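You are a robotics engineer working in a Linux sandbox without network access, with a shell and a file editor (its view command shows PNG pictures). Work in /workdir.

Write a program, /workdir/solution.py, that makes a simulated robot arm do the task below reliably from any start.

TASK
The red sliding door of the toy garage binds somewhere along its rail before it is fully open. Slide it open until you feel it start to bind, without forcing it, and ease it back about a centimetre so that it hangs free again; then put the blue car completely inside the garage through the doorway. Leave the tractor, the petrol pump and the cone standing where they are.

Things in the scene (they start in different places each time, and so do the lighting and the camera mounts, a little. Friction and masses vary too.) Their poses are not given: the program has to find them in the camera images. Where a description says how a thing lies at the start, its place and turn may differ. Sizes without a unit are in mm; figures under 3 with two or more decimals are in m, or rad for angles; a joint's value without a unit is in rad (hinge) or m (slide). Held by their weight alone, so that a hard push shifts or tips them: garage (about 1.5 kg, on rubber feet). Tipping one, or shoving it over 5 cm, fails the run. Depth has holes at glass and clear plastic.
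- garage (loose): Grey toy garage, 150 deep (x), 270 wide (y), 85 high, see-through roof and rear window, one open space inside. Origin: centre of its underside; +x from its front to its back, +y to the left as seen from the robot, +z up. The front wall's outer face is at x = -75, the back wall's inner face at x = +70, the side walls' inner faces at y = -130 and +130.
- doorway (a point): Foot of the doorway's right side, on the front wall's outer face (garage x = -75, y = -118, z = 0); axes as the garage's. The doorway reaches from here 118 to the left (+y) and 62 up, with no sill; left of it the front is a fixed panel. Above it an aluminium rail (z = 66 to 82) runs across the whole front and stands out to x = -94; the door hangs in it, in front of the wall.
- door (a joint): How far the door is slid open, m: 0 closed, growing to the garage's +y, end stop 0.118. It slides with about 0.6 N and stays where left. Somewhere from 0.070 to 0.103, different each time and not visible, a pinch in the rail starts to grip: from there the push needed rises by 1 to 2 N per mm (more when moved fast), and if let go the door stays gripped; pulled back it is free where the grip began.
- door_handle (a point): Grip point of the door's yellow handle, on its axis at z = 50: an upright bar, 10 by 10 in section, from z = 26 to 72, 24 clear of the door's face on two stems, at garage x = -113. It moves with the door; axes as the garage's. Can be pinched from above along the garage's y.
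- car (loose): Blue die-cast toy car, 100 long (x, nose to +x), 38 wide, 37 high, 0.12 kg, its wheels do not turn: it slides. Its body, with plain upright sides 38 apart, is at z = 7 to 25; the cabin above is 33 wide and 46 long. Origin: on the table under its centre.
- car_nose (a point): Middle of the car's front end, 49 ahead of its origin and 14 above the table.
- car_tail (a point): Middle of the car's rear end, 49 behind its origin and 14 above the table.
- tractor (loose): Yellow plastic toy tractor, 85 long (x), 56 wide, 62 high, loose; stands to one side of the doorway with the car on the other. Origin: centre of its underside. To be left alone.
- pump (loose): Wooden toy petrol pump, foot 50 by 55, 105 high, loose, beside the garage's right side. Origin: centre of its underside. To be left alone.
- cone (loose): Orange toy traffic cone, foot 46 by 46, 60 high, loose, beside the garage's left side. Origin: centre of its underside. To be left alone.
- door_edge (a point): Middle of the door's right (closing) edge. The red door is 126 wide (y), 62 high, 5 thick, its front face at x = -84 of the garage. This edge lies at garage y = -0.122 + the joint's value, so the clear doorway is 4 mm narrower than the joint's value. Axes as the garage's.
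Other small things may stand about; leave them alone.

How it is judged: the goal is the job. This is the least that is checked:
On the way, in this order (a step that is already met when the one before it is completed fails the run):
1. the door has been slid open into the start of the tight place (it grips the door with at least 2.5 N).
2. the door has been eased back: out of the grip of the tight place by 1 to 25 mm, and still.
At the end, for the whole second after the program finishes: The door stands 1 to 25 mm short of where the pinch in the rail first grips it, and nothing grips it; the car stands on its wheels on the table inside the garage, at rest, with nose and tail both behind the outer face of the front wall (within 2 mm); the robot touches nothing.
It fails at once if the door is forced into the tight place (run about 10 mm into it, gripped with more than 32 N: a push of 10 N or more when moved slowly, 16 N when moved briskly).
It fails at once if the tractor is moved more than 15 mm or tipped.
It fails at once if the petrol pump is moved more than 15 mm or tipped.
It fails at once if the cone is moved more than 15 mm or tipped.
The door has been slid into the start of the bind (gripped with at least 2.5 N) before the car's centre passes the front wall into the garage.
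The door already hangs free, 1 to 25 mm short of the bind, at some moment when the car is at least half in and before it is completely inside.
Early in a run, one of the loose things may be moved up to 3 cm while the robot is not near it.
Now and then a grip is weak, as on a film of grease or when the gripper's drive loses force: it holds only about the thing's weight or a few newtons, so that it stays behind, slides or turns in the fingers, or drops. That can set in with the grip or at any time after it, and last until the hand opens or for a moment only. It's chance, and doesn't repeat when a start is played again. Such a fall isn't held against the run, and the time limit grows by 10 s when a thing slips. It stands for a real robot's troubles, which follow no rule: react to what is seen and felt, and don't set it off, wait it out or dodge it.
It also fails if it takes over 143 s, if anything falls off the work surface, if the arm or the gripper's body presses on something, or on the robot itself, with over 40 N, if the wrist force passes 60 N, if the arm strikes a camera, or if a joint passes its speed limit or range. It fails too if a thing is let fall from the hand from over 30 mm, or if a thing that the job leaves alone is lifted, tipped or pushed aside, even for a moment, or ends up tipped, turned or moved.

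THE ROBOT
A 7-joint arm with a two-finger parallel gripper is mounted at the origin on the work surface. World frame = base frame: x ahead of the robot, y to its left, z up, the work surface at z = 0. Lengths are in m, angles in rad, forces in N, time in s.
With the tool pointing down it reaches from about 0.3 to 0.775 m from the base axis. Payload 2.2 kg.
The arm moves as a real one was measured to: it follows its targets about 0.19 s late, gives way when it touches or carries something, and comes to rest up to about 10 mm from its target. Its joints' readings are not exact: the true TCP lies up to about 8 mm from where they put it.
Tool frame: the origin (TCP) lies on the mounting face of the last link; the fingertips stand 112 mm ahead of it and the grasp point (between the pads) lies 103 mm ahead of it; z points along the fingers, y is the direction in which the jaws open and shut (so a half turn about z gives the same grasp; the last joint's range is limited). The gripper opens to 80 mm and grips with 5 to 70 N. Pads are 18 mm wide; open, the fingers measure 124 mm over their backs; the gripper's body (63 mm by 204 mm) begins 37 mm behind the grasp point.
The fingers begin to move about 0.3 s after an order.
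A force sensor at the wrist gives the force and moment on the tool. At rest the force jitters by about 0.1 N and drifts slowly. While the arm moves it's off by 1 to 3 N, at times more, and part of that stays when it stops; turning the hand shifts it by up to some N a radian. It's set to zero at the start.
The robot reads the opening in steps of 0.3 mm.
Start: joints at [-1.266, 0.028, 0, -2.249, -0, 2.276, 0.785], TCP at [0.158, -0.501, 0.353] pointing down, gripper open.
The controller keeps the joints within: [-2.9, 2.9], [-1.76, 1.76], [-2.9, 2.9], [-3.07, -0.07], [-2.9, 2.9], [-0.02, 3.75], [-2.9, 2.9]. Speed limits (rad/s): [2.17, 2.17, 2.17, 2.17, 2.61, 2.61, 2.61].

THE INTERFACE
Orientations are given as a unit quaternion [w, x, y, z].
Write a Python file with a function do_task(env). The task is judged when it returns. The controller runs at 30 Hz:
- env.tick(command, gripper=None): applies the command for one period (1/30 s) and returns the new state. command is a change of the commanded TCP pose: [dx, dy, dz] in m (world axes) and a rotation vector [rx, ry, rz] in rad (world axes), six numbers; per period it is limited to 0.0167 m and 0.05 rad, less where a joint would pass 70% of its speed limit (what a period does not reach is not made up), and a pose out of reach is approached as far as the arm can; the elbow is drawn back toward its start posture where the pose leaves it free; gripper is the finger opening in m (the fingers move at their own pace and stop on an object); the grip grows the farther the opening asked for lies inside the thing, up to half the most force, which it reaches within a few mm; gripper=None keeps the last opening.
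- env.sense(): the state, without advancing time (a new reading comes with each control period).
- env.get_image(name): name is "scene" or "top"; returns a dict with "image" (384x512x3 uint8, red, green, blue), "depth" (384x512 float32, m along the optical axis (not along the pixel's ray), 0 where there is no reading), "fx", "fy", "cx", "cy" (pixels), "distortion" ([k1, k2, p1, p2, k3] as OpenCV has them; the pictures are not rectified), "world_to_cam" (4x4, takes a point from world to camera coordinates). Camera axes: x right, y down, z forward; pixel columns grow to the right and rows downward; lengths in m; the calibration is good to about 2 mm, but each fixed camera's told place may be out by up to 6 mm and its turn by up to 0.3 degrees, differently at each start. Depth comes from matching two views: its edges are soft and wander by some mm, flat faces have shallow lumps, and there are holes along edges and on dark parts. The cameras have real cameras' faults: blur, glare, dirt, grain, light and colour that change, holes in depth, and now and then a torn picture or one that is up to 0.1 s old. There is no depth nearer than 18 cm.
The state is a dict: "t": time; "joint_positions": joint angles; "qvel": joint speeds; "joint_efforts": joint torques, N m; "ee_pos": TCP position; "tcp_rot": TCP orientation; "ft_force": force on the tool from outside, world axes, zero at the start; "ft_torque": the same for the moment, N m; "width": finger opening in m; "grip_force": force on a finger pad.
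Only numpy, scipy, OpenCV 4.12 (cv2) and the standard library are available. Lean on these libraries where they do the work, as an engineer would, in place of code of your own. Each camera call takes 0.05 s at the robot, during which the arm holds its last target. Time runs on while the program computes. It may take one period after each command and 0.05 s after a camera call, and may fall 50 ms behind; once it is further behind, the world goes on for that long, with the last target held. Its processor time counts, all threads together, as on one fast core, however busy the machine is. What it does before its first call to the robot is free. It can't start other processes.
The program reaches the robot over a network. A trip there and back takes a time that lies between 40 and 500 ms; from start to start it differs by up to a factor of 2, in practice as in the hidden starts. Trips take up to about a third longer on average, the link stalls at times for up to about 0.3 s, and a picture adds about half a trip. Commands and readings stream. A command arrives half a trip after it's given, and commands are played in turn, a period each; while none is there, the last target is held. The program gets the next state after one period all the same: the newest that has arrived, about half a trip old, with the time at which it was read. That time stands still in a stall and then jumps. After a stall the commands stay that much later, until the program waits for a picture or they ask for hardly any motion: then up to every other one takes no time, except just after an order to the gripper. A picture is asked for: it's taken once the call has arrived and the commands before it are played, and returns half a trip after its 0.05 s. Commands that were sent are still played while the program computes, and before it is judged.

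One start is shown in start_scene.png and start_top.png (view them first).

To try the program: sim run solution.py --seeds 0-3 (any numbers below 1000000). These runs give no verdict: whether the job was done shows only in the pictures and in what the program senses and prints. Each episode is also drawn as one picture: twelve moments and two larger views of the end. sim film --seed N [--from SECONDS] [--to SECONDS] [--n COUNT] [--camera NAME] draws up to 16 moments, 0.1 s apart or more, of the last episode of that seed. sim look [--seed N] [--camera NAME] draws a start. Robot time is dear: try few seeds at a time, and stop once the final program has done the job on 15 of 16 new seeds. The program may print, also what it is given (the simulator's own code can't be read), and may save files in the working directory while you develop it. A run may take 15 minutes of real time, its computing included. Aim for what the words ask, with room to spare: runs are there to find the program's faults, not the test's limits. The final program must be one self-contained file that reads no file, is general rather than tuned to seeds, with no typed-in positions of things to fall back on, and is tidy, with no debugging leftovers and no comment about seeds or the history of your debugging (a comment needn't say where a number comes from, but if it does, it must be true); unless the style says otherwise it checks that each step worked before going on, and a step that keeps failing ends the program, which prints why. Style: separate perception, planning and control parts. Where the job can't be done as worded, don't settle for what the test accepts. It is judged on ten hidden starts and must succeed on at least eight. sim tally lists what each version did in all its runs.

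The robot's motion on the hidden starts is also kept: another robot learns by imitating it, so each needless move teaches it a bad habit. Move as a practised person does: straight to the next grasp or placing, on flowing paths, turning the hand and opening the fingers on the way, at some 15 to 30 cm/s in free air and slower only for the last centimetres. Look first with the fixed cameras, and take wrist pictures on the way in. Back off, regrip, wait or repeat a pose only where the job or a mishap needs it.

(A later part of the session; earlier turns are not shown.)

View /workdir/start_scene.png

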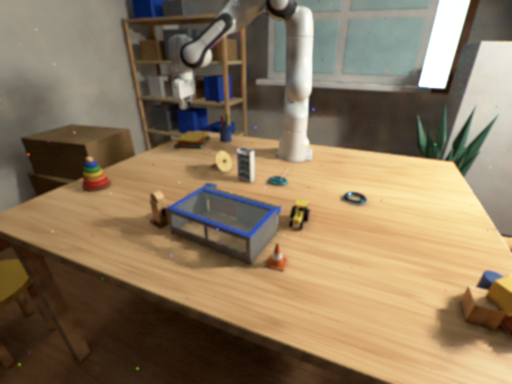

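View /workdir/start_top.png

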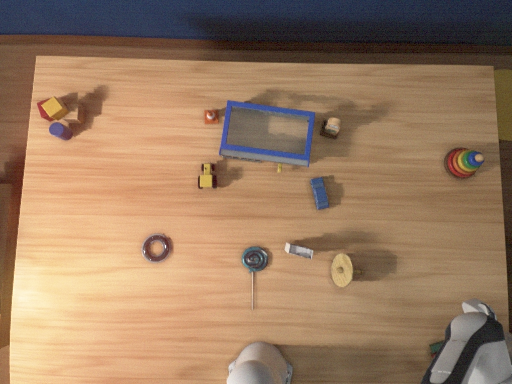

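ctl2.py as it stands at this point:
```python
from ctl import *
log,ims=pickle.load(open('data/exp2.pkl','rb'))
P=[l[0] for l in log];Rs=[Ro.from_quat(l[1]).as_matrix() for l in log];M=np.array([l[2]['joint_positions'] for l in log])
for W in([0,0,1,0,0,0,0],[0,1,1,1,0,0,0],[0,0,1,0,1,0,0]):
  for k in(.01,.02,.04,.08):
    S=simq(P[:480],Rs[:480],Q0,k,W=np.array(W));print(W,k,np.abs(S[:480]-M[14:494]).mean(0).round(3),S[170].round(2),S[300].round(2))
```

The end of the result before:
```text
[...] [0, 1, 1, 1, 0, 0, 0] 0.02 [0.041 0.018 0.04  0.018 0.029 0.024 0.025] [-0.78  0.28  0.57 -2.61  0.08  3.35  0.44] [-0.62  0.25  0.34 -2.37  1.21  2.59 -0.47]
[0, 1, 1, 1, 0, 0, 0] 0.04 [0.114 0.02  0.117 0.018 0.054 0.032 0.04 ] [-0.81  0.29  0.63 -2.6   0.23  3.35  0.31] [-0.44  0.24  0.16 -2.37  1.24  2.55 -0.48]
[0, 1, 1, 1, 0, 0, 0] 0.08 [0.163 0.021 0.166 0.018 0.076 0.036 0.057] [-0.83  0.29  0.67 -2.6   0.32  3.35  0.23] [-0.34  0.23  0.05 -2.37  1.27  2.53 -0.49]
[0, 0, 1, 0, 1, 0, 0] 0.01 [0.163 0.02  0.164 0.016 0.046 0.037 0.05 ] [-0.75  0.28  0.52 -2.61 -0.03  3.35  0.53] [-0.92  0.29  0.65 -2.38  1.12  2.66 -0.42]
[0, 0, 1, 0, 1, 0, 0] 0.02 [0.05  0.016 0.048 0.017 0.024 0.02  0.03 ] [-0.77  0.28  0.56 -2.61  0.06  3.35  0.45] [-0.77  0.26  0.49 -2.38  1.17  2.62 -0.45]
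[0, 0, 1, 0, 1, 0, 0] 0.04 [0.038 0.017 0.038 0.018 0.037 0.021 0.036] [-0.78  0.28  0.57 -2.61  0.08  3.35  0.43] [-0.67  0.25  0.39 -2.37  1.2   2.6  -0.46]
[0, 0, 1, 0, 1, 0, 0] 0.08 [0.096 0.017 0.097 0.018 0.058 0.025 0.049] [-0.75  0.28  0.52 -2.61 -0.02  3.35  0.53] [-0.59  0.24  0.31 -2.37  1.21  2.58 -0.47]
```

```bash
cd /workdir; cat > exp3.py <<'E'
import numpy as np, pickle, time, cv2
def do_task(env):
    ims=[];prev=None
    while env.sense()['t']<13:
        im=env.get_image('top');t=env.sense()['t'];d=im['depth'][60:280,100:420]
        d=cv2.medianBlur(d,3)
        if prev is not None:
            ch=((np.abs(d-prev)>.018)&(d>0)&(prev>0)).astype('u1');ch=cv2.morphologyEx(ch,cv2.MORPH_OPEN,np.ones((2,2)))
            if ch.sum()>40: print(round(t,1),ch.sum(),np.argwhere(ch).mean(0).round()+[60,100])
        prev=d;ims.append(im)
        for _ in range(10): env.tick(np.zeros(6))
    pickle.dump({'top':[ims[0],ims[1],ims[-1]]},open('/workdir/data/h_%d.pkl'%(time.time()*1000),'wb'))
E
sim run exp3.py --seeds 12-19 | grep -v -e peaks -e drawn
```

```text
seed 12: ran (14.97 s)
  printed:
    3.9 42 [151. 258.]
    5.0 64 [139. 267.]
    6.1 107 [142. 269.]
    7.3 50 [157. 271.]
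    9.5 44 [151. 254.]
    10.6 60 [146. 304.]
seed 13: ran (14.92 s)
  printed:
    1.5 66 [158. 271.]
    3.6 47 [156. 283.]
    4.6 59 [160. 275.]
    5.6 95 [136. 282.]
    6.7 94 [141. 277.]
    7.7 86 [169. 302.]
    8.8 61 [156. 298.]
    9.8 87 [157. 306.]
    10.8 50 [154. 294.]
    12.9 44 [178. 284.]
seed 14: ran (14.89 s)
  printed:
    1.4 60 [151. 242.]
    4.3 60 [154. 242.]
    8.1 47 [132. 264.]
    9.1 65 [150. 291.]
    10.9 72 [137. 253.]
    11.9 86 [144. 271.]
    12.9 69 [162. 254.]
seed 15: ran (15.41 s)
  printed:
    2.0 53 [158. 247.]
    2.8 52 [178. 277.]
    3.6 72 [150. 244.]
    4.4 70 [141. 221.]
    5.3 44 [146. 246.]
    11.0 46 [145. 256.]
    11.8 50 [130. 254.]
    12.6 77 [146. 240.]
    13.5 47 [135. 208.]
seed 16: ran (14.93 s)
  printed:
    1.4 86 [120. 280.]
    2.3 50 [107. 259.]
    3.3 82 [108. 246.]
    4.2 119 [ 97. 231.]
    5.2 80 [110. 227.]
    6.2 95 [104. 266.]
    7.1 102 [ 97. 264.]
    8.1 58 [116. 275.]
    9.1 78 [113. 262.]
    10.0 46 [ 89. 212.]
    11.0 48 [ 96. 243.]
    11.9 109 [106. 252.]
    12.9 116 [101. 238.]
seed 17: ran (15.19 s)
  printed:
    2.4 47 [152. 301.]
    3.4 41 [123. 249.]
    4.3 64 [137. 280.]
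    7.3 64 [148. 295.]
    8.2 52 [135. 281.]
    10.2 45 [133. 277.]
    11.2 75 [130. 265.]
    13.2 95 [140. 266.]
seed 18: ran (15.3 s)
  printed:
    1.4 46 [118. 264.]
    3.4 47 [141. 290.]
    5.4 46 [121. 276.]
    6.4 58 [129. 278.]
    7.3 42 [107. 267.]
    8.3 44 [111. 262.]
    13.3 68 [117. 295.]
seed 19: ran (14.72 s)
  printed:
    1.4 136 [149. 264.]
    2.3 114 [132. 268.]
    3.3 50 [173. 288.]
    4.2 56 [142. 286.]
    5.2 89 [129. 290.]
    6.1 77 [165. 295.]
    7.0 56 [154. 252.]
    8.0 72 [109. 250.]
    8.9 91 [127. 257.]
    9.9 62 [121. 250.]
    10.8 56 [108. 244.]
    11.8 106 [120. 258.]
    12.7 96 [141. 257.]
8 run
```

```bash
cd /workdir; cat > v7.py <<'E'
import pickle,glob,cv2,numpy as np
R=[]
for f in sorted(glob.glob('data/h_*.pkl')):
    a,b,c=[cv2.resize(i['image'][60:280,130:390,::-1],None,fx=1.8,fy=1.8) for i in pickle.load(open(f,'rb'))['top']]
    R.append(np.vstack([a,np.clip(128+2*(c.astype(int)-a),0,255).astype('u1')]))
cv2.imwrite('v.png',np.vstack([np.hstack(R[:4]),np.hstack(R[4:])]))
E
python3 v7.py
```

View /workdir/v.png

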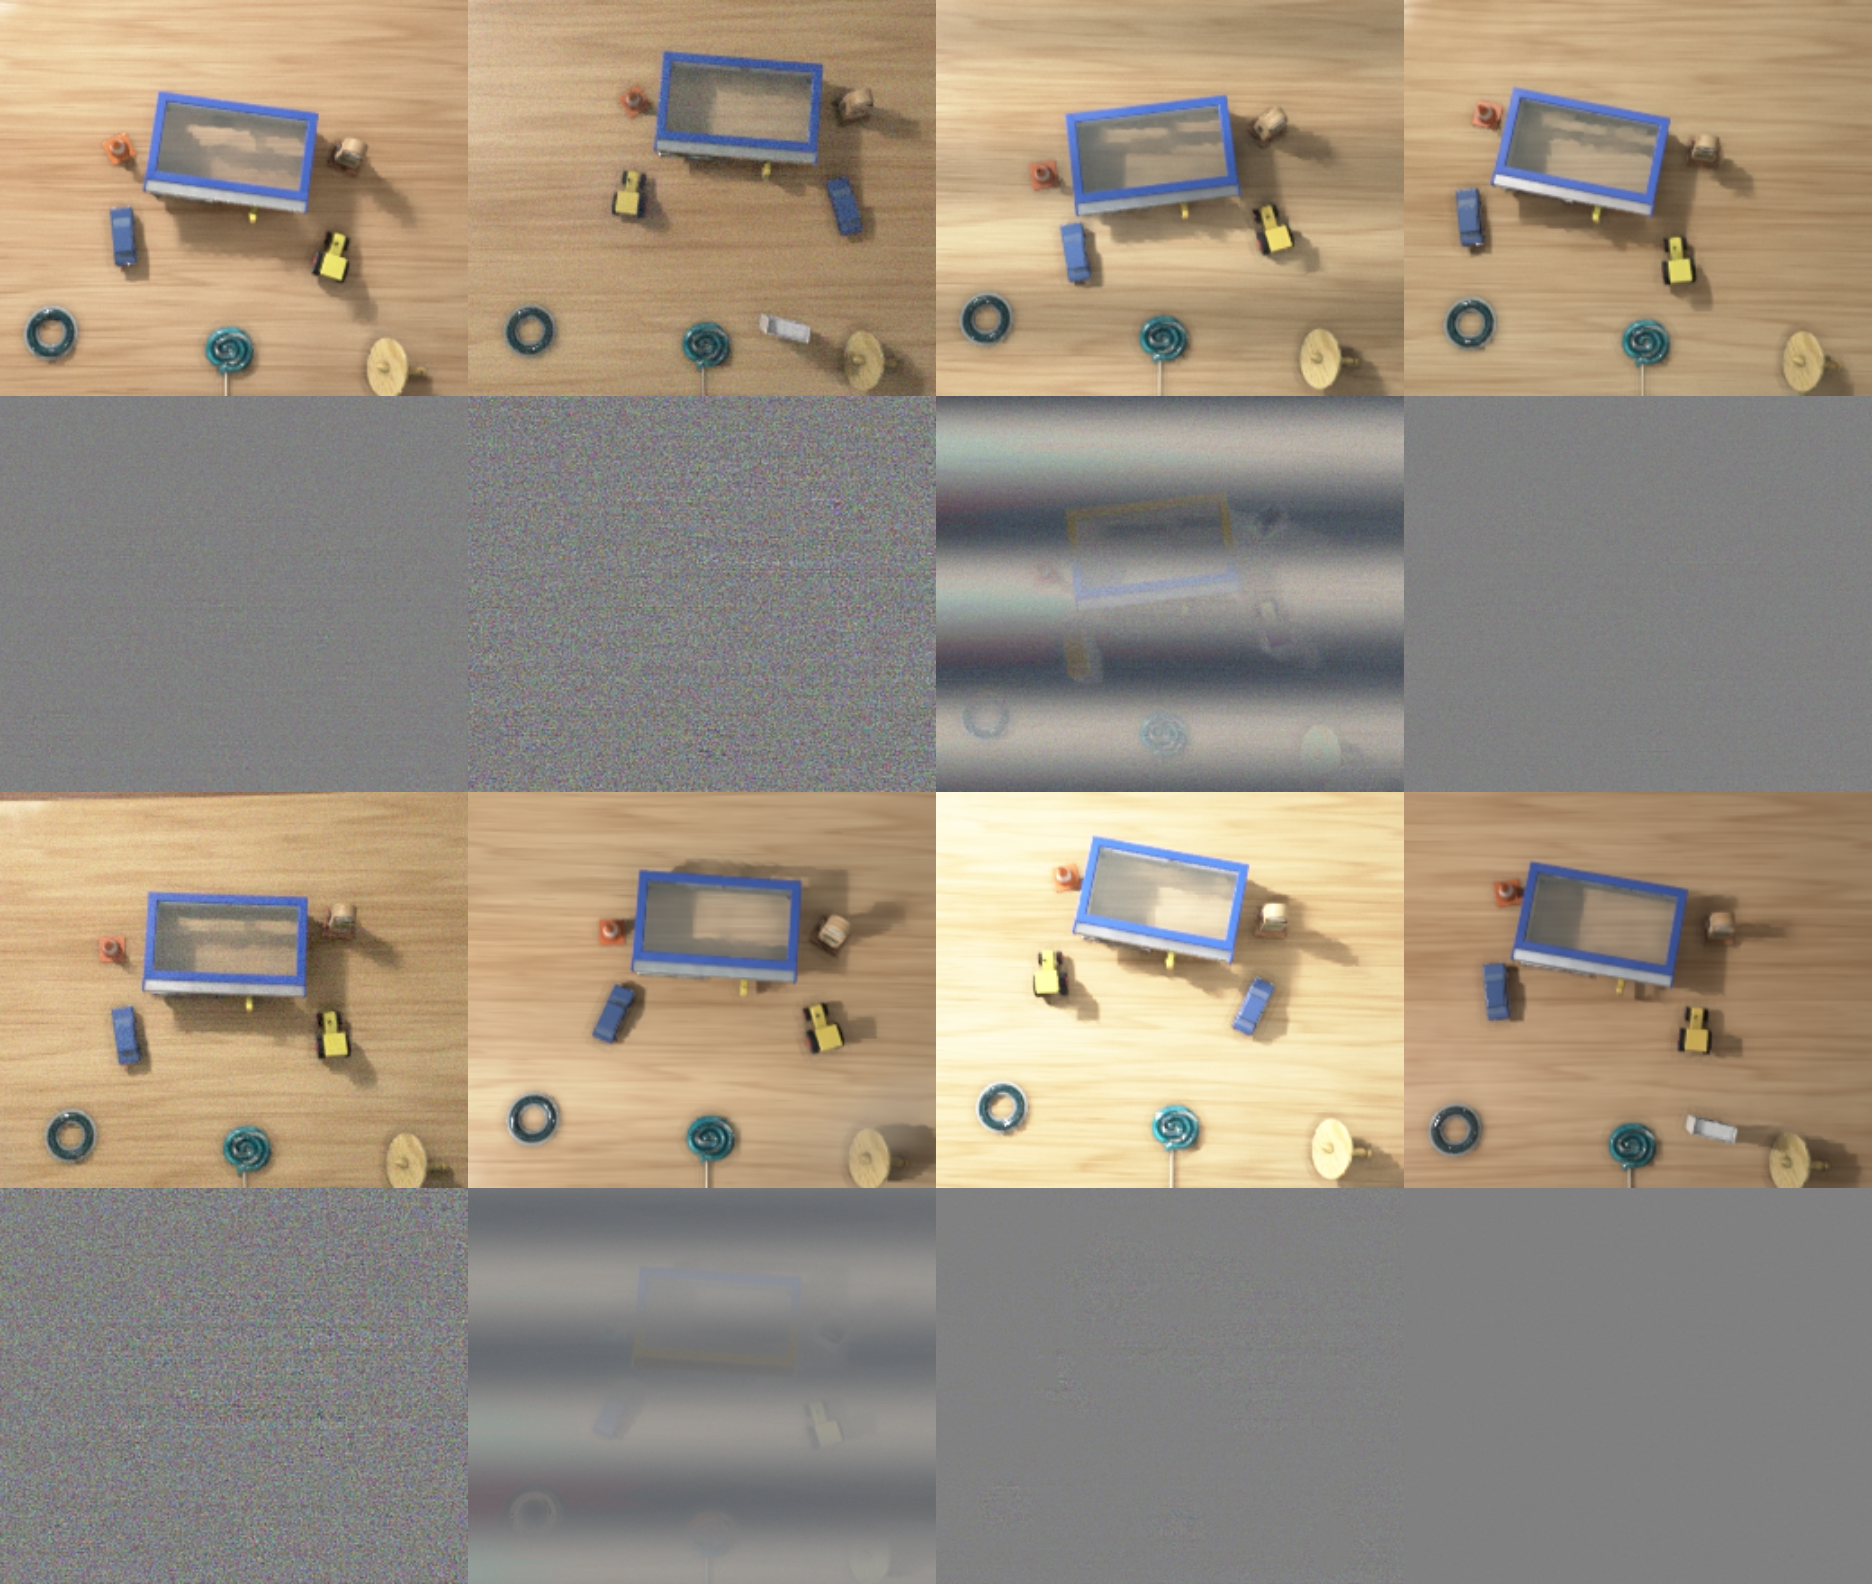

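```bash
cd /workdir; cat > solution.py <<'E'
"""Slide the garage door open to where it binds, ease it back, and put the car inside.

The hand is too big to carry the car through the doorway. So the car is set down in
front of it and pushed in with the shut fingers, at the end with the hand laid over far
enough to reach under the rail.

Parts: known shapes, perception, planning, control, and the task that ties them together.
Lengths are in m, angles in rad. "Tip" is the point midway between the fingertips.
"""
from collections import deque
from dataclasses import dataclass

import cv2
import numpy as np
from scipy.ndimage import map_coordinates
from scipy.optimize import least_squares, minimize
from scipy.signal import convolve
from scipy.signal.windows import hann
from scipy.spatial import ConvexHull
from scipy.spatial.transform import Rotation, Slerp

MM = 1e-3
PERIOD = 1 / 30
UP = np.array([0.0, 0.0, 1.0])


class Failure(Exception):
    """A step did not work."""


# ======================================================================== known shapes

# The garage, in its own frame.
ROOF_Z = 0.085
ROOF_HALF = (0.075, 0.135)
ROOF_RIM = 0.016
FRONT_X = -0.075
RAIL_X = -0.094
JAMB_Y = -0.118
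DOOR_EDGE_Y = -0.122            # with the door shut
HANDLE_X = -0.113
HANDLE_Y = -0.059               # with the door shut
HANDLE_WIDTH = 0.010
BIND_RANGE = (0.070, 0.103)
DOOR_STOP = 0.118

CAR_HALF = (0.050, 0.019)
CAR_BODY_TOP = 0.025
CAR_TOP = 0.037

# The hand, in the tool frame.
TIP = np.array([0.0, 0.0, 0.112])
CAP = np.array([0.0, 0.0, -0.176])      # centre of the dark disc on top of the wrist
CAP_RADIUS = 0.032
FACE_X = 0.019                          # the broad face of the hand's body


def mirrored(corners):
    """Corners given in mm for one quadrant, mirrored in x and y."""
    return MM * np.array([(i * x, j * y, z) for x, y, z in corners for i in (1, -1) for j in (1, -1)])


TIP_CORNERS = mirrored([(9, 15, 112)])
SHUT_FINGERS = mirrored([(9, 15, 112), (9, 15, 92), (10.5, 26, 75), (10.5, 26, 66)])
HAND_BODY = mirrored([(16, 96, 66), (19, 102, 57), (21, 101, 10), (18, 90, -8), (31.5, 12, 0)])
WRIST_KNOB = mirrored([(30, 88, -3), (30, 88, -40)])
WRIST_RADIUS = 0.047
WRIST_SPAN = (-0.180, -0.005)


@dataclass
class Placement:
    """Where a thing stands on the table."""
    xy: np.ndarray
    yaw: float

    @property
    def rot(self):
        return Rotation.from_rotvec(self.yaw * UP)

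    def to_world(self, points):
        return self.rot.apply(points) + np.r_[self.xy, 0.0]

    def to_local(self, points):
        return self.rot.inv().apply(points - np.r_[self.xy, 0.0])

    def relative_to(self, other):
        """This placement in the other's frame; the car's two ends are not told apart."""
        yaw = (self.yaw - other.yaw + np.pi / 2) % np.pi - np.pi / 2
        return Placement(other.to_local(np.r_[self.xy, 0.0])[:2], yaw)


@dataclass
class Pose:
    """Place of the tip and turn of the tool."""
    tip: np.ndarray
    rot: Rotation

    def to_world(self, points):
        return self.rot.apply(points - TIP) + self.tip

    def to_local(self, points):
        return self.rot.inv().apply(points - self.tip) + TIP

    def shifted(self, shift):
        return Pose(self.tip + shift, self.rot)

    def at_height(self, z):
        return Pose(np.r_[self.tip[:2], z], self.rot)


# ========================================================================== perception

class TopCamera:
    """The top camera's geometry, with its told pose corrected so that the table is z = 0."""

    def __init__(self, frame):
        self.matrix = np.array([[frame["fx"], 0, frame["cx"]], [0, frame["fy"], frame["cy"]], [0, 0, 1]])
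        self.distortion = np.asarray(frame["distortion"], float)
        rows, cols = frame["depth"].shape
        pixels = np.mgrid[:cols, :rows].T.reshape(-1, 1, 2).astype(float)
        flat = cv2.undistortPoints(pixels, self.matrix, self.distortion).reshape(rows, cols, 2)
        self.rays = np.dstack([flat, np.ones((rows, cols))])
        to_world = np.linalg.inv(frame["world_to_cam"])
        self.rot, self.place = to_world[:3, :3], to_world[:3, 3]
        self._level(frame["depth"])

    def _level(self, depth):
        points = self.cloud(depth)[::3, ::3].reshape(-1, 3)
        points = points[(np.hypot(points[:, 0] - 0.5, points[:, 1]) < 0.4) & (np.abs(points[:, 2]) < 0.02)]
        if len(points) < 500:
            raise Failure("the table is not seen")
        terms = np.c_[points[:, :2] - self.place[:2], np.ones(len(points))]
        slope_x, slope_y, height = least_squares(lambda c: terms @ c - points[:, 2], np.zeros(3),
                                                 loss="cauchy", f_scale=6 * MM).x
        self.rot = Rotation.from_rotvec([-slope_y, slope_x, 0]).as_matrix() @ self.rot
        self.place = self.place - height * UP

    def cloud(self, depth):
        """World point of each pixel; NaN where there is no depth."""
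        return (self.rays * np.where(depth > 0, depth, np.nan)[..., None]) @ self.rot.T + self.place

    def project(self, points):
        local = (points - self.place) @ self.rot
        x, y = local[..., 0] / local[..., 2], local[..., 1] / local[..., 2]
        k1, k2, p1, p2, k3 = self.distortion
        r2 = x * x + y * y
        radial = 1 + r2 * (k1 + r2 * (k2 + r2 * k3))
        bent = np.stack([x * radial + 2 * p1 * x * y + p2 * (r2 + 2 * x * x),
                         y * radial + 2 * p2 * x * y + p1 * (r2 + 2 * y * y)], -1)
        return (bent * np.diag(self.matrix)[:2] + self.matrix[:2, 2]).astype(np.float32)


class Picture:
    """One frame of the top camera, with the pixels marked that the robot hides."""

    def __init__(self, camera, frame, hand):
        self.camera = camera
        self.colour = frame["image"].astype(np.float32)
        self.cloud = camera.cloud(cv2.medianBlur(frame["depth"], 3))
        self.height = self.cloud[..., 2]
        red, green, blue = cv2.split(cv2.GaussianBlur(self.colour, (0, 0), 0.6))
        other = np.maximum(red, green)
        self.blueness = (blue - other) / (blue + other + 10)
        robot = cv2.morphologyEx((self.height > 0.15).astype(np.uint8), cv2.MORPH_CLOSE, np.ones((9, 9)))
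        for part in (SHUT_FINGERS, HAND_BODY, WRIST_KNOB):
            cv2.fillConvexPoly(robot, cv2.convexHull(camera.project(hand.to_world(part))).astype(np.int32), 1)
        self.hidden = cv2.dilate(robot, np.ones((7, 7)))

    def sample(self, layer, points):
        """Values of a per-pixel layer where a grid of world points is seen."""
        return cv2.remap(layer.astype(np.float32), self.camera.project(points), None, cv2.INTER_LINEAR)


def grid(half_x, half_y, step):
    """Points of a centred rectangle at z = 0, indexed [x, y]."""
    nx, ny = round(half_x / step), round(half_y / step)
    x, y = np.mgrid[-nx:nx + 1, -ny:ny + 1] * step
    return np.dstack([x, y, np.zeros_like(x)])


def beyond_box(points, half):
    """How far points lie outside a centred rectangle (negative inside)."""
    return np.maximum(np.abs(points[..., 0]) - half[0], np.abs(points[..., 1]) - half[1])


def match_outline(evidence, step, outline, reach, yaws):
    """Best place of a flat shape in an evidence map (+1 part of it, -1 not, 0 unknown).

    outline gives the signed distance of points from the shape, and reach bounds its size.
    Returns the placement from the map's middle, the share of the shape that is in view,
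    and how well that share agrees (-1 to 1).
    """
    def weights(points):
        gap = outline(points)
        return -np.tanh(gap / (2 * MM)) * np.clip((10 * MM - gap) / (4 * MM), 0, 1)

    coarse = np.ascontiguousarray(cv2.blur(evidence, (3, 3))[::2, ::2], np.float32)
    middle = (np.array(evidence.shape) - 1) / 2
    stencil = grid(reach, reach, 2 * step)
    border = len(stencil) // 2
    padded = cv2.copyMakeBorder(coarse, *[border] * 4, cv2.BORDER_CONSTANT)
    best, guess = -np.inf, None
    for yaw in yaws:
        turned = stencil @ Rotation.from_rotvec(yaw * UP).as_matrix()
        scores = cv2.matchTemplate(padded, weights(turned).astype(np.float32), cv2.TM_CCORR)
        _, score, _, (col, row) = cv2.minMaxLoc(scores)
        if score > best:
            best, guess = score, np.r_[(2 * np.array([row, col]) - middle) * step, yaw * reach]

    points = grid(reach, reach, step).reshape(-1, 3)
    points = points[np.abs(weights(points)) > 0.01]
    weight = weights(points)

    def seen(p):
        at = Placement(p[:2], p[2] / reach).to_world(points)[:, :2]
        return map_coordinates(evidence, (at / step + middle).T, order=1)

    fit = minimize(lambda p: -weight @ seen(p), guess, method="Nelder-Mead",
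                   options={"initial_simplex": guess + 3 * MM * np.eye(4, 3), "xatol": 0.2 * MM, "fatol": np.inf}).x
    inner = seen(fit)[weight > 0.5]
    in_view = np.abs(inner).sum()
    return Placement(fit[:2], fit[2] / reach), in_view / len(inner), inner.sum() / max(in_view, 1e-9)


def blue_evidence(picture, points, level):
    """+1 where blue, -1 where not, 0 where the robot is in the way."""
    evidence = np.clip((picture.sample(picture.blueness, points) - level) / 0.08, -1, 1)
    return evidence * (picture.sample(picture.hidden, points) < 0.5)


def rim_outline(points):
    return np.abs(beyond_box(points, ROOF_HALF) + ROOF_RIM / 2) - ROOF_RIM / 2


def blue_level(picture):
    """The blueness halfway between the table and the roof's rim, in this light."""
    table = picture.blueness[np.abs(picture.height) < 0.01]
    raised = picture.blueness[np.abs(picture.height - ROOF_Z) < 0.008]
    if len(raised) < 100:
        raise Failure("nothing is as high as the garage")
    return np.median(table), np.percentile(raised, 85)


def find_garage(picture, last=None):
    """The garage from the blue rim of its roof; its front faces the robot."""
    if last is None:
        centre, half, yaws = np.array([0.6, 0.0]), (0.32, 0.5), np.radians(np.arange(-48, 49, 4))
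    else:
        centre, half, yaws = last.xy, (0.17, 0.2), last.yaw + np.radians(np.arange(-12, 13, 4))
    step = 2 * MM
    evidence = blue_evidence(picture, grid(*half, step) + np.r_[centre, ROOF_Z], np.mean(blue_level(picture)))
    found, share, agreement = match_outline(evidence, step, rim_outline, 0.17, yaws)
    if share < 0.3 or agreement < 0.7:
        return None
    return Placement(found.xy + centre, found.yaw)


def find_door(picture, garage):
    """How far the door is open, from its handle, which stands out in front of the rail."""
    near = picture.cloud[(np.abs(picture.height - 0.06) < 0.02) & (picture.hidden == 0)]
    x, y, _ = garage.to_local(near).T
    opening = y[np.abs(x - HANDLE_X) < 0.009] - HANDLE_Y
    opening = opening[(opening > -0.015) & (opening < DOOR_STOP + 0.005)]
    if len(opening) < 4:
        return None
    opening = opening[np.abs(opening - np.median(opening)) < 0.012]
    return opening.mean() if len(opening) >= 4 else None


def find_car(picture, garage):
    """The car from its colour, in front of the garage or through its clear roof."""
    step, height = 2 * MM, 0.022
    area = Placement(garage.to_world([-0.11, 0, 0])[:2], garage.yaw)
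    local = grid(0.2, 0.3, step)
    points = area.to_world(local.reshape(-1, 3)).reshape(local.shape) + height * UP
    eye = picture.camera.place
    at_roof = eye + (points - eye) * (eye[2] - ROOF_Z) / (eye[2] - height)
    at_roof = garage.to_local(at_roof.reshape(-1, 3)).reshape(local.shape)
    under_rail = beyond_box(at_roof - [(RAIL_X + FRONT_X) / 2, 0, 0], (0.014, ROOF_HALF[1] + 0.005)) < 0
    covered = under_rail | (rim_outline(at_roof) < 0.005)
    table, rim = blue_level(picture)
    evidence = blue_evidence(picture, points, table + 0.42 * (rim - table)) * ~covered
    found, share, agreement = match_outline(evidence, step, lambda p: beyond_box(p, CAR_HALF), 0.064,
                                            np.radians(np.arange(-90, 90, 6)))
    if share < 0.35 or agreement < 0.7:
        return None
    return Placement(area.to_world(np.r_[found.xy, 0])[:2], garage.yaw + found.yaw), share


def find_things(picture, garage, car, known):
    """Points on top of the things to be left alone; known ones are kept where now hidden."""
    points = picture.cloud[(picture.height > 0.012) & (picture.hidden == 0)]
    local = garage.to_local(points)
    keep = np.hypot(local[:, 0] + 0.15, local[:, 1]) < 0.4
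    keep &= beyond_box(local - [-0.009, 0, 0], (0.094, ROOF_HALF[1] + 0.012)) > 0
    keep &= beyond_box(local - [HANDLE_X, 0, 0], (0.018, 0.075)) > 0
    keep &= beyond_box(car.to_local(points), CAR_HALF) > 0.012
    if len(known):
        known = known[picture.sample(picture.hidden, known[None])[0] > 0.5]
    return np.vstack([known, points[keep]])


def sight_upright_hand(picture, hand):
    """Where the hand is seen less where it is believed to be, from the disc on the wrist."""
    cap = hand.to_world(CAP)
    near = np.linalg.norm(picture.cloud - cap, axis=-1) < 0.025
    if near.sum() < 30:
        return None
    rise = np.median(hand.to_local(picture.cloud[near])[:, 2]) - CAP[2]
    centre = cap + hand.rot.apply([0, 0, rise])
    step = 1 * MM
    points = grid(0.06, 0.06, step) + centre
    grey = picture.sample(picture.colour.mean(-1), points)
    on_wrist = picture.sample(~(picture.height < centre[2] - 0.05), points) > 0.5
    dark, light = np.percentile(grey[on_wrist], [20, 90])
    evidence = np.where(on_wrist, np.clip(1 - 2 * (grey - dark) / (light - dark + 1), -1, 1), -1)
    found, _, agreement = match_outline(evidence, step, lambda p: np.hypot(p[..., 0], p[..., 1]) - CAP_RADIUS,
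                                        0.044, [0.0])
    return centre + np.r_[found.xy, 0] - cap if agreement > 0.8 else None


def sight_tilted_hand(picture, hand):
    """The same for a hand laid over, from its outline and the depth of its broad face."""
    eye = picture.camera.place
    step = 1.5 * MM
    middle = hand.to_world(np.array([FACE_X, 0, 0.05]))

    def flatten(points):
        return (eye + (points - eye) * ((eye[2] - middle[2]) / (eye[2] - points[:, 2:])) - middle)[:, :2]

    outlines = [ConvexHull(flatten(hand.to_world(part))).equations for part in (SHUT_FINGERS, HAND_BODY)]

    def outline(points):
        return np.min([(points[..., :2] @ e[:, :2].T + e[:, 2]).max(-1) for e in outlines], axis=0)

    x, y, z = hand.to_local(picture.cloud.reshape(-1, 3)).T.reshape(3, *picture.height.shape)
    on_hand = (np.abs(x) < 0.04) & (z < 0.125) & (picture.height > hand.tip[2] - 0.02)
    vote = np.where(on_hand, 1, -1) * ~((x > 0.04) & (picture.height > middle[2] + 0.05)) * ~(z < 0.015)
    vote = np.where(picture.height < hand.tip[2] - 0.02, -1, vote)
    evidence = picture.sample(vote, grid(0.13, 0.13, step) + middle)
    found, share, agreement = match_outline(evidence, step, outline, 0.125, [0.0])
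    face = on_hand & (np.abs(y) < 0.08) & (np.abs(z - 0.046) < 0.012)
    if share < 0.3 or agreement < 0.7 or abs(found.yaw) > 0.06 or face.sum() < 60:
        return None
    across = np.r_[found.xy, 0]
    normal, ray = hand.rot.apply([1, 0, 0]), middle - eye
    return across + ray * (np.median(x[face]) - FACE_X - normal @ across) / (normal @ ray)


# ============================================================================ planning

EASE_BACK = 0.009
HOVER_Z = 0.105                 # the tip clears handle, rail and tractor
HANDLE_TIP_Z = 0.051
CABIN_TIP_Z = CAR_BODY_TOP + 0.002
CARRY_LIFT = 0.018
SET_DOWN_X = -0.142             # car's centre; the hand's body stays behind the handle
RUN_UP = 0.012                  # gap behind the tail where a push begins
UPRIGHT_PUSH_END = -0.108
PARKED_TAIL_X = -0.063


def hand_rotation(tilt, yaw, roll):
    """From pointing down, jaws along y: tilt the fingers to +x, roll about x, yaw about z."""
    return Rotation.from_euler("ZXY", np.stack([yaw, roll, -np.asarray(tilt)], -1)) * Rotation.from_euler("x", np.pi)


def hand_pose(frame, tip, tilt=0.0, yaw=0.0, roll=0.0):
    """A pose given in the frame of a thing."""
    return Pose(frame.to_world(tip), frame.rot * hand_rotation(tilt, yaw, roll))


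def handle_pose(garage, door):
    return hand_pose(garage, [HANDLE_X - 0.002, HANDLE_Y + door, HANDLE_TIP_Z])


def cabin_pose(garage, car):
    """The car is held by its cabin, which keeps the hand's body above the tractor."""
    local = car.relative_to(garage)
    tip = local.to_world([-0.003, 0, CABIN_TIP_Z])
    return hand_pose(garage, tip, yaw=local.yaw)


def lane_y(door):
    """The line the car goes in on: mid doorway, but no nearer to the handle than need be."""
    return min((JAMB_Y + DOOR_EDGE_Y + door) / 2, JAMB_Y + CAR_HALF[1] + 0.013)


def plan_carry(garage, door, grasp):
    """Poses that take the car, low over the table and round the handle, to the doorway."""
    x, y, z = garage.to_local(grasp.tip)
    lane, high = lane_y(door), z + CARRY_LIFT
    behind_handle = HANDLE_X - CAR_HALF[0] - 0.025
    way = [grasp.shifted(CARRY_LIFT * UP)]
    if y > lane + 0.02:
        way += [hand_pose(garage, [behind_handle, min(y, HANDLE_Y + door + 0.05), high]),
                hand_pose(garage, [behind_handle, min(y, HANDLE_Y + door - 0.05), high]),
                hand_pose(garage, [behind_handle + 0.025, lane, high])]
    else:
        way += [hand_pose(garage, [min(x, SET_DOWN_X - 0.015), lane, high])]
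    return way + [hand_pose(garage, [SET_DOWN_X - 0.003, lane, high - 0.006]),
                  hand_pose(garage, [SET_DOWN_X - 0.003, lane, z])]


def box_edges(low, high, step=6):
    """Points along the edges of a box given in mm."""
    axes = [np.linspace(a, b, 2 + int((b - a) / step)) for a, b in zip(low, high)]
    points = np.stack(np.meshgrid(*axes), -1).reshape(-1, 3)
    return MM * points[(np.isclose(points, low) | np.isclose(points, high)).sum(1) >= 2]


def garage_edges(door):
    """Rail, jamb and door with its handle, in the garage's frame."""
    fixed = [box_edges((-94, -137, 66), (-90, 30, 82)), box_edges((-75, -135, 0), (-70, -118, 66))]
    sliding = [box_edges((-84, -122, 2), (-79, -60, 64)), box_edges((-118, -64, 26), (-108, -54, 72)),
               box_edges((-108, -62, 30), (-84, -56, 68))]
    return np.vstack(fixed + [np.vstack(sliding) + [0, door, 0]])


def quadrant_planes(part):
    planes = np.unique(ConvexHull(part).equations.round(6), axis=0)
    return planes[(planes[:, :2] >= 0).all(1)].astype(np.float32)


HAND_PLANES = [quadrant_planes(part) for part in (SHUT_FINGERS, HAND_BODY, WRIST_KNOB)]


def clearance(rots, tips, points):
    """For each of several hand poses, a lower bound of its distance from the points."""
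    local = ((points[None] - tips[:, None]) @ rots + TIP).astype(np.float32)
    z = local[..., 2]
    folded = np.dstack([np.abs(local[..., :2]), z, np.ones_like(z)])
    fingers, body, knob = [(planes @ folded.transpose(0, 2, 1)).max(1) for planes in HAND_PLANES]
    knob = np.maximum(knob, -local[..., 1])
    wrist = np.max([np.hypot(local[..., 0], local[..., 1]) - WRIST_RADIUS, z - WRIST_SPAN[1], WRIST_SPAN[0] - z], 0)
    return np.min([fingers, body, knob, wrist], 0).min(1, initial=0.1)


@dataclass
class PushStyle:
    """Preferred value and bounds of tilt, yaw, roll (degrees), side offset and height (mm)."""
    preferred: tuple
    low: tuple
    high: tuple


UPRIGHT = PushStyle((8, 0, 0, 0, 9), (0, -5, -20, -6, 7), (24, 20, 5, 10, 13))
LAID_OVER = PushStyle((56, 3, 3, 0, 6), (42, -3, -16, -6, 4.5), (66, 24, 8, 10, 11))


@dataclass
class Push:
    poses: list
    end_x: float                # where it leaves the car's tail
    thing_gap: float            # least distance from the things to be left alone
    garage_gap: float


def plan_push(garage, door, things, tail, end_x, style):
    """A push on the car's tail (x, y in the garage's frame) along x that keeps the hand clear.

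    The hand's attitude is optimised at three knots; the push stops short of end_x only
    as far as the clearances call for.
    """
    things = garage.to_local(things)
    things = things[(things[:, 0] < -0.05) & (np.abs(things[:, 1] - tail[1]) < 0.17)]
    things = things[(things[:, 0] > -0.28) | (things[:, 2] > 0.04)]
    things = np.unique(np.round(things / (7 * MM, 7 * MM, 2 * MM)), axis=0) * (7 * MM, 7 * MM, 2 * MM)
    things = things[np.r_[(np.diff(things[:, :2], axis=0) != 0).any(1), True][:len(things)]]
    things = np.vstack([things, things[::2] * (1, 1, 0.5)])
    edges = garage_edges(door)
    start_x = tail[0] - RUN_UP
    stations = np.linspace(0, 1, max(5, int((end_x - start_x) / 0.012)))
    knots = [0, max(0.5, 1 - 0.045 / (end_x - start_x)), 1]
    blend = np.array([np.interp(stations, knots, unit) for unit in np.eye(3)]).T
    preferred = np.array(style.preferred, float)

    def layout(p):
        tilt, yaw, roll, side, height = (blend @ p[:-1].reshape(3, 5)).T
        rots = hand_rotation(*np.radians([tilt, yaw, roll])).as_matrix()
        corners = rots @ (TIP_CORNERS - TIP).T
        front = start_x + stations * (end_x - MM * p[-1] - start_x)
        return rots, np.c_[front - corners[:, 0].max(1), tail[1] + MM * side, MM * height - corners[:, 2].min(1)]

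    def costs(p):
        rots, tips = layout(p)
        values = p[:-1].reshape(3, 5)
        table = (rots[:, 2] @ (HAND_BODY - TIP).T).min(1) + tips[:, 2]
        off_centre = values[:, 3] - 10 * np.tanh(values[:, 1] / 8)
        return np.r_[0.9 * np.maximum(0, 13 - clearance(rots, tips, things) / MM),
                     1.0 * np.maximum(0, 7 - clearance(rots, tips, edges) / MM),
                     1.0 * np.maximum(0, 8 - table / MM),
                     ((values - preferred) * (0.05, 0.08, 0.05, 0.05, 0.15)).ravel(),
                     0.08 * np.diff(values, axis=0).ravel(), 0.12 * off_centre, 0.45 * p[-1]]

    guess = np.r_[np.tile(preferred, 3), 1.0]
    bounds = np.r_[np.tile(style.low, 3), 0], np.r_[np.tile(style.high, 3), 10]
    best = least_squares(costs, guess, bounds=bounds, max_nfev=25, ftol=0.005,
                         jac=lambda p: (np.array([costs(p + d) for d in 0.2 * np.eye(len(p))]) - costs(p)).T / 0.2).x
    rots, tips = layout(best)
    poses = [Pose(garage.to_world(t), garage.rot * Rotation.from_matrix(r)) for r, t in zip(rots, tips)]
    return Push(poses, end_x - MM * best[-1], clearance(rots, tips, things).min(), clearance(rots, tips, edges).min())


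def plan_lay_over(garage, start, goal):
    """Poses from an upright hand to one laid over.

    Tilting straight forward would run joint 6 into its limit. Swinging the fingers round
    by the left rolls the forearm over instead.
    """
    bearing = np.arctan2(goal.tip[1], goal.tip[0]) - garage.yaw
    x, y, _ = garage.to_local(goal.tip)
    return [hand_pose(garage, [x, y, HOVER_Z], *np.radians([12, 0, 19]) + [0, bearing, 0]),
            hand_pose(garage, [x, y, HOVER_Z], *np.radians([30, 3, 24]) + [0, bearing, 0]),
            hand_pose(garage, [x, y, HOVER_Z], *np.radians([47, 8, 18]) + [0, bearing / 2, 0]), goal]


def trajectory(start, legs, turn_rate, smoothing):
    """One pose per period through (pose, speed) legs, with corners and speed changes rounded."""
    poses, times = [start], [0.0]
    for pose, speed in legs:
        turn = (pose.rot * poses[-1].rot.inv()).magnitude()
        times.append(times[-1] + max(np.linalg.norm(pose.tip - poses[-1].tip) / speed, turn / turn_rate, 1e-3))
        poses.append(pose)
    window = hann(round(smoothing / PERIOD) + 2)[1:-1, None]
    clock = np.clip(PERIOD * np.arange(1 - len(window), times[-1] / PERIOD + len(window)), 0, times[-1])
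    tips = np.array([np.interp(clock, times, axis) for axis in np.array([p.tip for p in poses]).T]).T
    turns = (Slerp(times, Rotation.concatenate([p.rot for p in poses]))(clock) * start.rot.inv()).as_rotvec()
    smooth = convolve(np.c_[tips, turns], window / window.sum(), mode="valid")
    return [Pose(row[:3], Rotation.from_rotvec(row[3:]) * start.rot) for row in smooth[1:]]


# ============================================================================= control

FAST, BRISK, SLOW = 0.28, 0.10, 0.04


class Arm:
    """Streams tip poses to the robot and trims away its sag and friction.

    Poses are in the top camera's world; offset is what the robot's readings lack of that.
    """

    def __init__(self, env):
        self.env = env
        self.state = env.sense()
        self.offset = np.zeros(3)
        self.target = self.pose
        self._sent = self.pose
        self._trim = np.zeros(6)
        self._recent = deque([self.target] * 30, maxlen=30)
        self._forces = deque([self.state["ft_force"]], maxlen=4)
        self._opening = None

    @property
    def pose(self):
        rot = Rotation.from_quat(np.roll(self.state["tcp_rot"], -1))
        return Pose(self.state["ee_pos"] + rot.apply(TIP) + self.offset, rot)

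    @property
    def force(self):
        return np.mean(self._forces, axis=0)

    @property
    def width(self):
        return self.state["width"]

    @property
    def still(self):
        return np.abs(self.state["qvel"]).max() < 0.015

    def correct(self, error):
        """Take into account that the hand is seen this far from where it was believed to be."""
        self.offset = self.offset + error
        self.target = self.target.shifted(error)
        self._recent = deque((pose.shifted(error) for pose in self._recent), maxlen=30)

    def grip(self, opening):
        self._opening = opening

    def step(self, pose, trim=True):
        self.target = pose
        self._recent.append(pose)
        if trim:
            self._update_trim()
        goal = Pose(pose.tip - self.offset + self._trim[:3], Rotation.from_rotvec(self._trim[3:]) * pose.rot)
        shift = goal.to_world(np.zeros(3)) - self._sent.to_world(np.zeros(3))
        self.state = self.env.tick(np.r_[shift, (goal.rot * self._sent.rot.inv()).as_rotvec()], self._opening)
        self._sent = goal
        self._forces.append(self.state["ft_force"])

    def _update_trim(self):
        """Integrate the distance to the nearest target old enough to have been reached."""
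        past, now = list(self._recent)[:-10], self.pose
        turns = (Rotation.concatenate([p.rot for p in past]) * now.rot.inv()).as_rotvec()
        errors = np.c_[[p.tip - now.tip for p in past], turns]
        error = errors[np.argmin(np.linalg.norm(errors * (1, 1, 1, 0.1, 0.1, 0.1), axis=1))]
        if np.abs(self.state["qvel"]).max() < 0.35:
            limit = np.repeat([0.02, 0.12], 3)
            self._trim = np.clip(self._trim + 0.035 * error, -limit, limit)

    def move(self, legs, stop=None, trim=True, turn_rate=0.8, smoothing=0.45):
        """Follow (pose, speed) legs. Returns False if stop() cut the move short."""
        for pose in trajectory(self.target, legs, turn_rate, smoothing):
            self.step(pose, trim)
            if stop is not None and stop():
                return False
        return True

    def wait(self, seconds, until=None, trim=True):
        """Hold the target until a condition is met. Returns False if the time ran out first."""
        for _ in range(round(seconds / PERIOD)):
            if until is not None and until():
                return True
            self.step(self.target, trim)
        return False

    def near_target(self, tolerance):
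        return np.linalg.norm(self.pose.tip - self.target.tip) < tolerance

    def bump_guard(self, limit):
        """A condition that holds once the force has changed by more than limit."""
        before = self.force
        return lambda: np.linalg.norm(self.force - before) > limit

    def reach(self, legs, limit=9.0, tolerance=2.5 * MM):
        """Move and arrive; on meeting something, take the pressure off and fail."""
        bumped = self.bump_guard(limit)
        if self.move(legs, bumped):
            self.wait(1.5, lambda: bumped() or self.near_target(tolerance))
        if bumped():
            self.move([(self.pose, FAST)], trim=False, smoothing=0.1)
            raise Failure("the hand met something")

    def pinch(self, least, most):
        """Shut the fingers; fail unless they stop on something of the expected width."""
        self.grip(0.0)
        widths = deque(maxlen=4)

        def holding():
            widths.append(self.width)
            return self.width < least or (self.state["grip_force"] > 2 and len(widths) == 4 and np.ptp(widths) < MM / 2)

        self.wait(2.5, holding, trim=False)
        if not least < self.width < most:
            raise Failure(f"the fingers shut to {self.width / MM:.0f} mm")

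    def release(self, opening):
        held = self.width
        self.grip(opening)
        if not self.wait(2.5, lambda: self.width > min(held + 0.005, opening - MM), trim=False):
            raise Failure("the fingers do not open")

    def picture(self):
        """A frame of the top camera, with the state brought up to the same moment."""
        frame = self.env.get_image("top")
        self.state = self.env.sense()
        return frame


def feel_for_bind(arm, garage, door):
    """Slide the held door open until it resists. Returns the opening where that began."""
    along = garage.rot.apply([0, 1, 0])
    origin = arm.pose
    held = arm.width

    def opening():
        return door + (arm.pose.tip - origin.tip) @ along - (arm.width - held) / 2

    def pose_at(value):
        return Pose(origin.tip + (value - door) * along, garage.rot * hand_rotation(0, 0, 0))

    log = []

    def binding():
        log.append((opening(), -arm.force @ along))
        at, push = np.array(log).T
        before = push[(at < at[-1] - 0.004) & (at > at[-1] - 0.016)]
        return at[-1] > BIND_RANGE[0] - 0.008 and len(before) > 3 and push[-1] - np.median(before) > 3.0

    legs = [(pose_at(max(door, BIND_RANGE[0] - 0.012)), 0.06), (pose_at(DOOR_STOP), 0.008)]
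    if arm.move(legs, binding, trim=False):
        raise Failure("the door never bound")
    arm.wait(0.7, lambda: binding() and False, trim=False)
    at, push = np.array(log).T
    bind = at.max() - 0.004
    arm.move([(pose_at(bind - EASE_BACK), 0.03)], trim=False)
    arm.wait(1.0)
    print("bind", bind, "now", opening())
    return bind, opening()


# ================================================================================ task

class Job:
    def __init__(self, env):
        self.arm = Arm(env)
        self.home = self.arm.target
        self.camera = self.garage = self.car = self.door = self.bind = None
        self.things = np.empty((0, 3))
        self.laid_over = False

    def look(self, sight_hand=None):
        """Bring up to date whatever the top camera sees. Returns the picture."""
        arm = self.arm
        for _ in range(4):
            frame = arm.picture()
            self.camera = self.camera or TopCamera(frame)
            picture = Picture(self.camera, frame, arm.pose)
            garage = find_garage(picture, self.garage)
            error = sight_hand(picture, arm.pose) if sight_hand else np.zeros(3)
            print("look", garage, error)
            if garage is not None and error is not None and np.linalg.norm(error) < 0.03:
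                break
        else:
            raise Failure("the garage is not seen" if garage is None else "the hand is not seen")
        arm.correct(error)
        self.garage = garage
        found = find_car(picture, garage)
        print("car", found and (found[0].relative_to(garage), found[1]), "door", find_door(picture, garage))
        if found and (found[1] > 0.8 or self.laid_over):
            self.car = found[0]
        self.things = find_things(picture, garage, self.car, self.things)
        return picture

    def open_door(self):
        arm = self.arm
        hover = handle_pose(self.garage, self.door).at_height(HOVER_Z)
        arm.grip(0.05)
        over = Pose(hover.tip + 0.25 * (arm.target.tip - hover.tip), hover.rot).at_height(0.18)
        arm.move([(over, FAST), (hover, FAST)], smoothing=0.8)
        arm.wait(0.3)
        self.look(sight_upright_hand)
        grasp = handle_pose(self.garage, self.door)
        arm.reach([(grasp.at_height(0.09), BRISK), (grasp, SLOW)])
        arm.pinch(0.006, 0.014)
        door = self.garage.to_local(arm.pose.tip)[1] - HANDLE_Y
        self.bind, self.door = feel_for_bind(arm, self.garage, door)
        arm.release(0.07)
        arm.move([(arm.target.at_height(HOVER_Z), 0.15)])

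    def place_car(self):
        arm = self.arm
        self.look()
        grasp = cabin_pose(self.garage, self.car)
        arm.move([(grasp.at_height(HOVER_Z), 0.22), (grasp.at_height(0.06), BRISK)])
        arm.reach([(grasp, SLOW)])
        arm.pinch(0.028, 0.043)
        print("width", arm.width)
        way = plan_carry(self.garage, self.door, grasp)
        arm.move([(way[0], BRISK)] + [(p, 0.16) for p in way[1:-2]] + [(way[-2], 0.07), (way[-1], SLOW)])
        arm.wait(1.2, lambda: arm.near_target(2 * MM))
        arm.release(0.048)
        self.car = Placement(self.garage.to_world([SET_DOWN_X, lane_y(self.door), 0])[:2], self.garage.yaw)

    def plan(self, end_x, style):
        tail = self.car.relative_to(self.garage).to_world([-CAR_HALF[0], 0, 0])
        push = plan_push(self.garage, self.door, self.things, tail, end_x, style)
        print("plan", tail, push.end_x, push.thing_gap, push.garage_gap,
              [np.degrees((self.garage.rot.inv() * p.rot * Rotation.from_euler("x", np.pi)).as_euler("ZXY")).round() for p in push.poses[::len(push.poses) - 1]])
        return push

    def push_car(self):
        arm = self.arm
        push = self.plan(PARKED_TAIL_X, LAID_OVER)
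        if push.thing_gap < 0.011:
            push = self.plan(UPRIGHT_PUSH_END, UPRIGHT)
            start = push.poses[0]
            arm.move([(arm.target.at_height(CAR_TOP + 0.012), BRISK)], smoothing=0.3)
            arm.grip(0.0)
            arm.reach([(start.at_height(CAR_TOP + 0.005), BRISK), (start, SLOW)])
            arm.reach([(p, 0.05) for p in push.poses[1:]])
            self.car = Placement(self.garage.to_world([push.end_x + CAR_HALF[0], lane_y(self.door), 0])[:2], self.garage.yaw)
            push = self.plan(PARKED_TAIL_X, LAID_OVER)
        back = self.garage.rot.apply([-0.02, 0, 0])
        hover = push.poses[0].shifted(back).at_height(0.075)
        arm.move([(arm.target.shifted(back).at_height(0.075), 0.15)], smoothing=0.3)
        arm.grip(0.0)
        arm.move([(p, BRISK) for p in plan_lay_over(self.garage, arm.target, hover)], turn_rate=0.45)
        self.laid_over = True
        arm.wait(0.4)
        self.look(sight_tilted_hand)
        push = self.plan(PARKED_TAIL_X, LAID_OVER)
        start = push.poses[0]
        arm.reach([(start.shifted(0.03 * UP), 0.07), (start, 0.03)])
        arm.reach([(p, 0.04 if i < len(push.poses) - 4 else 0.025) for i, p in enumerate(push.poses[1:])], tolerance=1.5 * MM)
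        arm.move([(p, 0.06) for p in push.poses[:-6:-1]] + [(push.poses[-5].shifted(back * 2).at_height(0.11), 0.15)])
        arm.wait(0.3)
        self.look(sight_tilted_hand)

    def run(self):
        self.door = find_door(self.look(), self.garage)
        self.open_door()
        self.place_car()
        self.push_car()


def do_task(env):
    try:
        Job(env).run()
    except Failure as failure:
        print("Stopped:", failure)
E
cat > tp.py <<'E'
import pickle,glob,time,numpy as np
from solution import *
np.set_printoptions(precision=4,suppress=True)
hand=Pose(np.array([.158,-.5,.24]),hand_rotation(0,-1.27,0))
for f in sorted(glob.glob('data/[gh]_*.pkl')):
    d=pickle.load(open(f,'rb'))
    for fr in d['top'][::2]:
        t0=time.process_time();cam=TopCamera(fr);t1=time.process_time();p=Picture(cam,fr,hand);t2=time.process_time()
        g=find_garage(p);t3=time.process_time();c,sh=find_car(p,g);t4=time.process_time();r=c.relative_to(g)
        print(g.xy,round(np.degrees(g.yaw),1),'door',round(find_door(p,g)/MM,1),'car',r.xy,round(np.degrees(r.yaw),1),round(sh,2),np.array(blue_level(p)),np.diff([t0,t1,t2,t3,t4]).round(2))
log,ims=pickle.load(open('data/exp2.pkl','rb'))
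for k,(t,_,s) in enumerate(ims):
    rot=Rotation.from_quat(np.roll(s['tcp_rot'],-1));h=Pose(s['ee_pos']+rot.apply(TIP),rot)
    cam=TopCamera(t);p=Picture(cam,t,h);t0=time.process_time();print(k,(sight_upright_hand if k==0 else sight_tilted_hand)(p,h),time.process_time()-t0)
E
OMP_NUM_THREADS=1 OPENBLAS_NUM_THREADS=1 python3 tp.py
```

```text
[0.6708 0.0717] -11.3 door 19.9 car [-0.1543 -0.1885] 17.2 0.99 [-0.2106  0.266 ] [0.04 0.01 0.06 0.02]
[0.67   0.0719] -11.3 door 21.7 car [-0.1544 -0.1885] 17.2 0.98 [-0.2106  0.2661] [0.03 0.01 0.05 0.02]
[0.6019 0.2054] 10.4 door 6.9 car [-0.1487 -0.1936] -19.2 0.99 [-0.1829  0.2597] [0.03 0.01 0.05 0.02]
[0.6024 0.2055] 10.3 door 6.3 car [-0.1486 -0.1938] -19.1 0.99 [-0.1828  0.2599] [0.02 0.01 0.05 0.02]
[0.7078 0.0013] -9.9 door 17.5 car [-0.1497 -0.1966] 1.8 0.99 [-0.2384  0.248 ] [0.03 0.01 0.05 0.02]
[0.7075 0.0018] -10.0 door 17.2 car [-0.1496 -0.1968] 1.7 0.99 [-0.2381  0.248 ] [0.02 0.01 0.05 0.02]
[ 0.5784 -0.1338] -9.4 door 17.2 car [-0.1636 -0.1978] 6.8 0.97 [-0.2424  0.2731] [0.03 0.01 0.05 0.02]
[ 0.5783 -0.1343] -9.4 door 15.8 car [-0.1635 -0.1982] 6.3 0.97 [-0.2428  0.2701] [0.03 0.01 0.05 0.02]
[0.6315 0.019 ] -5.2 door 1.5 car [-0.1588 -0.1986] 19.8 0.99 [-0.1274  0.2897] [0.02 0.01 0.06 0.03]
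[0.6311 0.0192] -5.3 door 1.6 car [-0.1586 -0.1986] 20.1 0.99 [-0.1274  0.2899] [0.03 0.01 0.06 0.02]
[ 0.6806 -0.0598] 1.8 door 0.7 car [-0.1585  0.1653] -16.4 0.94 [-0.232  0.256] [0.03 0.01 0.05 0.02]
[ 0.6808 -0.0592] 1.7 door 1.2 car [-0.1588  0.1649] -16.0 0.94 [-0.232   0.2563] [0.03 0.01 0.06 0.02]
[0.6899 0.0705] -6.1 door 6.3 car [-0.1619  0.158 ] -0.2 0.99 [-0.2457  0.2749] [0.03 0.01 0.06 0.02]
[0.6901 0.0705] -6.1 door 7.3 car [-0.1619  0.158 ] -0.1 0.99 [-0.2457  0.2751] [0.03 0.01 0.06 0.02]
[ 0.6938 -0.1214] -2.8 door 25.0 car [-0.1682  0.1749] -15.5 0.97 [-0.2047  0.2774] [0.04 0.01 0.05 0.02]
[ 0.6938 -0.1217] -2.7 door 23.9 car [-0.1677  0.175 ] -15.6 0.98 [-0.2046  0.2789] [0.03 0.01 0.06 0.02]
[ 0.6843 -0.0106] 6.1 door 16.7 car [-0.158   0.1515] -2.1 0.98 [-0.1654  0.224 ] [0.03 0.01 0.06 0.02]
[ 0.6828 -0.0111] 6.0 door 18.1 car [-0.1582  0.1519] -2.6 0.98 [-0.166  0.224] [0.03 0.01 0.05 0.02]
[0.5983 0.0685] 6.4 door 22.7 car [-0.162  0.158] -0.1 0.95 [-0.2359  0.2653] [0.03 0.01 0.05 0.02]
[0.5986 0.0686] 6.4 door 21.4 car [-0.163  0.158] -0.0 0.93 [-0.2355  0.2653] [0.03 0.01 0.05 0.02]
[ 0.6709 -0.1151] -8.2 door 14.2 car [-0.1496  0.16  ] 18.1 0.99 [-0.2155  0.2733] [0.03 0.01 0.06 0.02]
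[ 0.6708 -0.115 ] -8.2 door 11.1 car [-0.1495  0.1598] 18.1 0.99 [-0.2153  0.2725] [0.03 0.01 0.05 0.02]
[ 0.6804 -0.0642] -10.8 door 4.6 car [-0.1665 -0.1972] 4.5 0.94 [-0.123   0.1914] [0.03 0.01 0.06 0.02]
[ 0.6801 -0.0636] -10.8 door 3.9 car [-0.1663 -0.1972] 4.7 0.92 [-0.1251  0.1997] [0.03 0.01 0.05 0.02]
[0.6453 0.0208] -7.6 door 8.1 car [-0.1695  0.1654] 14.4 0.98 [-0.2132  0.265 ] [0.03 0.01 0.06 0.02]
[0.6457 0.0209] -7.6 door 8.8 car [-0.1695  0.1654] 14.5 0.98 [-0.2131  0.2648] [0.03 0.01 0.06 0.02]
[ 0.7162 -0.0349] -5.5 door 1.9 car [-0.1532 -0.1992] 19.7 0.99 [-0.2096  0.25  ] [0.03 0.01 0.06 0.02]
[ 0.7173 -0.0348] -5.6 door 1.3 car [-0.1533 -0.199 ] 19.2 0.99 [-0.2094  0.2472] [0.02 0.01 0.05 0.02]
[0.6223 0.0569] 8.4 door 15.9 car [-0.1515  0.1518] 2.8 0.99 [-0.1906  0.2603] [0.03 0.01 0.05 0.02]
[0.6227 0.0573] 8.4 door 15.9 car [-0.1515  0.1518] 2.8 0.99 [-0.1906  0.2603] [0.03 0.01 0.05 0.02]
[0.6379 0.1343] -10.5 door 12.6 car [-0.1507  0.1749] 19.1 0.97 [-0.2071  0.248 ] [0.03 0.01 0.05 0.02]
[0.6384 0.1349] -10.4 door 14.9 car [-0.1503  0.1751] 19.0 0.97 [-0.207  0.249] [0.03 0.01 0.06 0.03]
[0.6576 0.0482] -3.7 door 16.4 car [-0.1655  0.1705] 12.3 0.99 [-0.2256  0.257 ] [0.03 0.01 0.05 0.02]
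[0.6568 0.0487] -3.7 door 15.8 car [-0.1654  0.1704] 12.2 0.99 [-0.2259  0.2568] [0.02 0.01 0.05 0.02]
[0.668  0.0215] -3.0 door 4.4 car [-0.163   0.1677] -19.8 0.98 [-0.2038  0.2679] [0.03 0.01 0.05 0.02]
[0.6674 0.0215] -3.0 door 5.7 car [-0.1629  0.1678] -19.9 0.98 [-0.2035  0.2679] [0.03 0.01 0.05 0.02]
[0.7059 0.0537] -9.7 door 27.3 car [-0.1531 -0.1907] -14.8 0.98 [-0.1706  0.2176] [0.03 0.01 0.06 0.02]
[0.7055 0.0536] -9.7 door 26.6 car [-0.1533 -0.1907] -14.8 0.98 [-0.1703  0.2165] [0.03 0.01 0.06 0.02]
[0.6912 0.0798] -10.0 door 8.5 car [-0.1461  0.1622] 17.2 0.98 [-0.2203  0.2597] [0.03 0.01 0.07 0.02]
[0.6911 0.08  ] -10.0 door 8.6 car [-0.1461  0.1623] 17.3 0.98 [-0.2203  0.2594] [0.03 0.01 0.06 0.02]
0 [-0.002   0.0001  0.0041] 0.026428040999999958
1 None 0.032545853000000236
2 [-0.0018  0.0038 -0.0049] 0.03720486499999964
3 [-0.0007  0.0009 -0.0034] 0.03223409200000038
```

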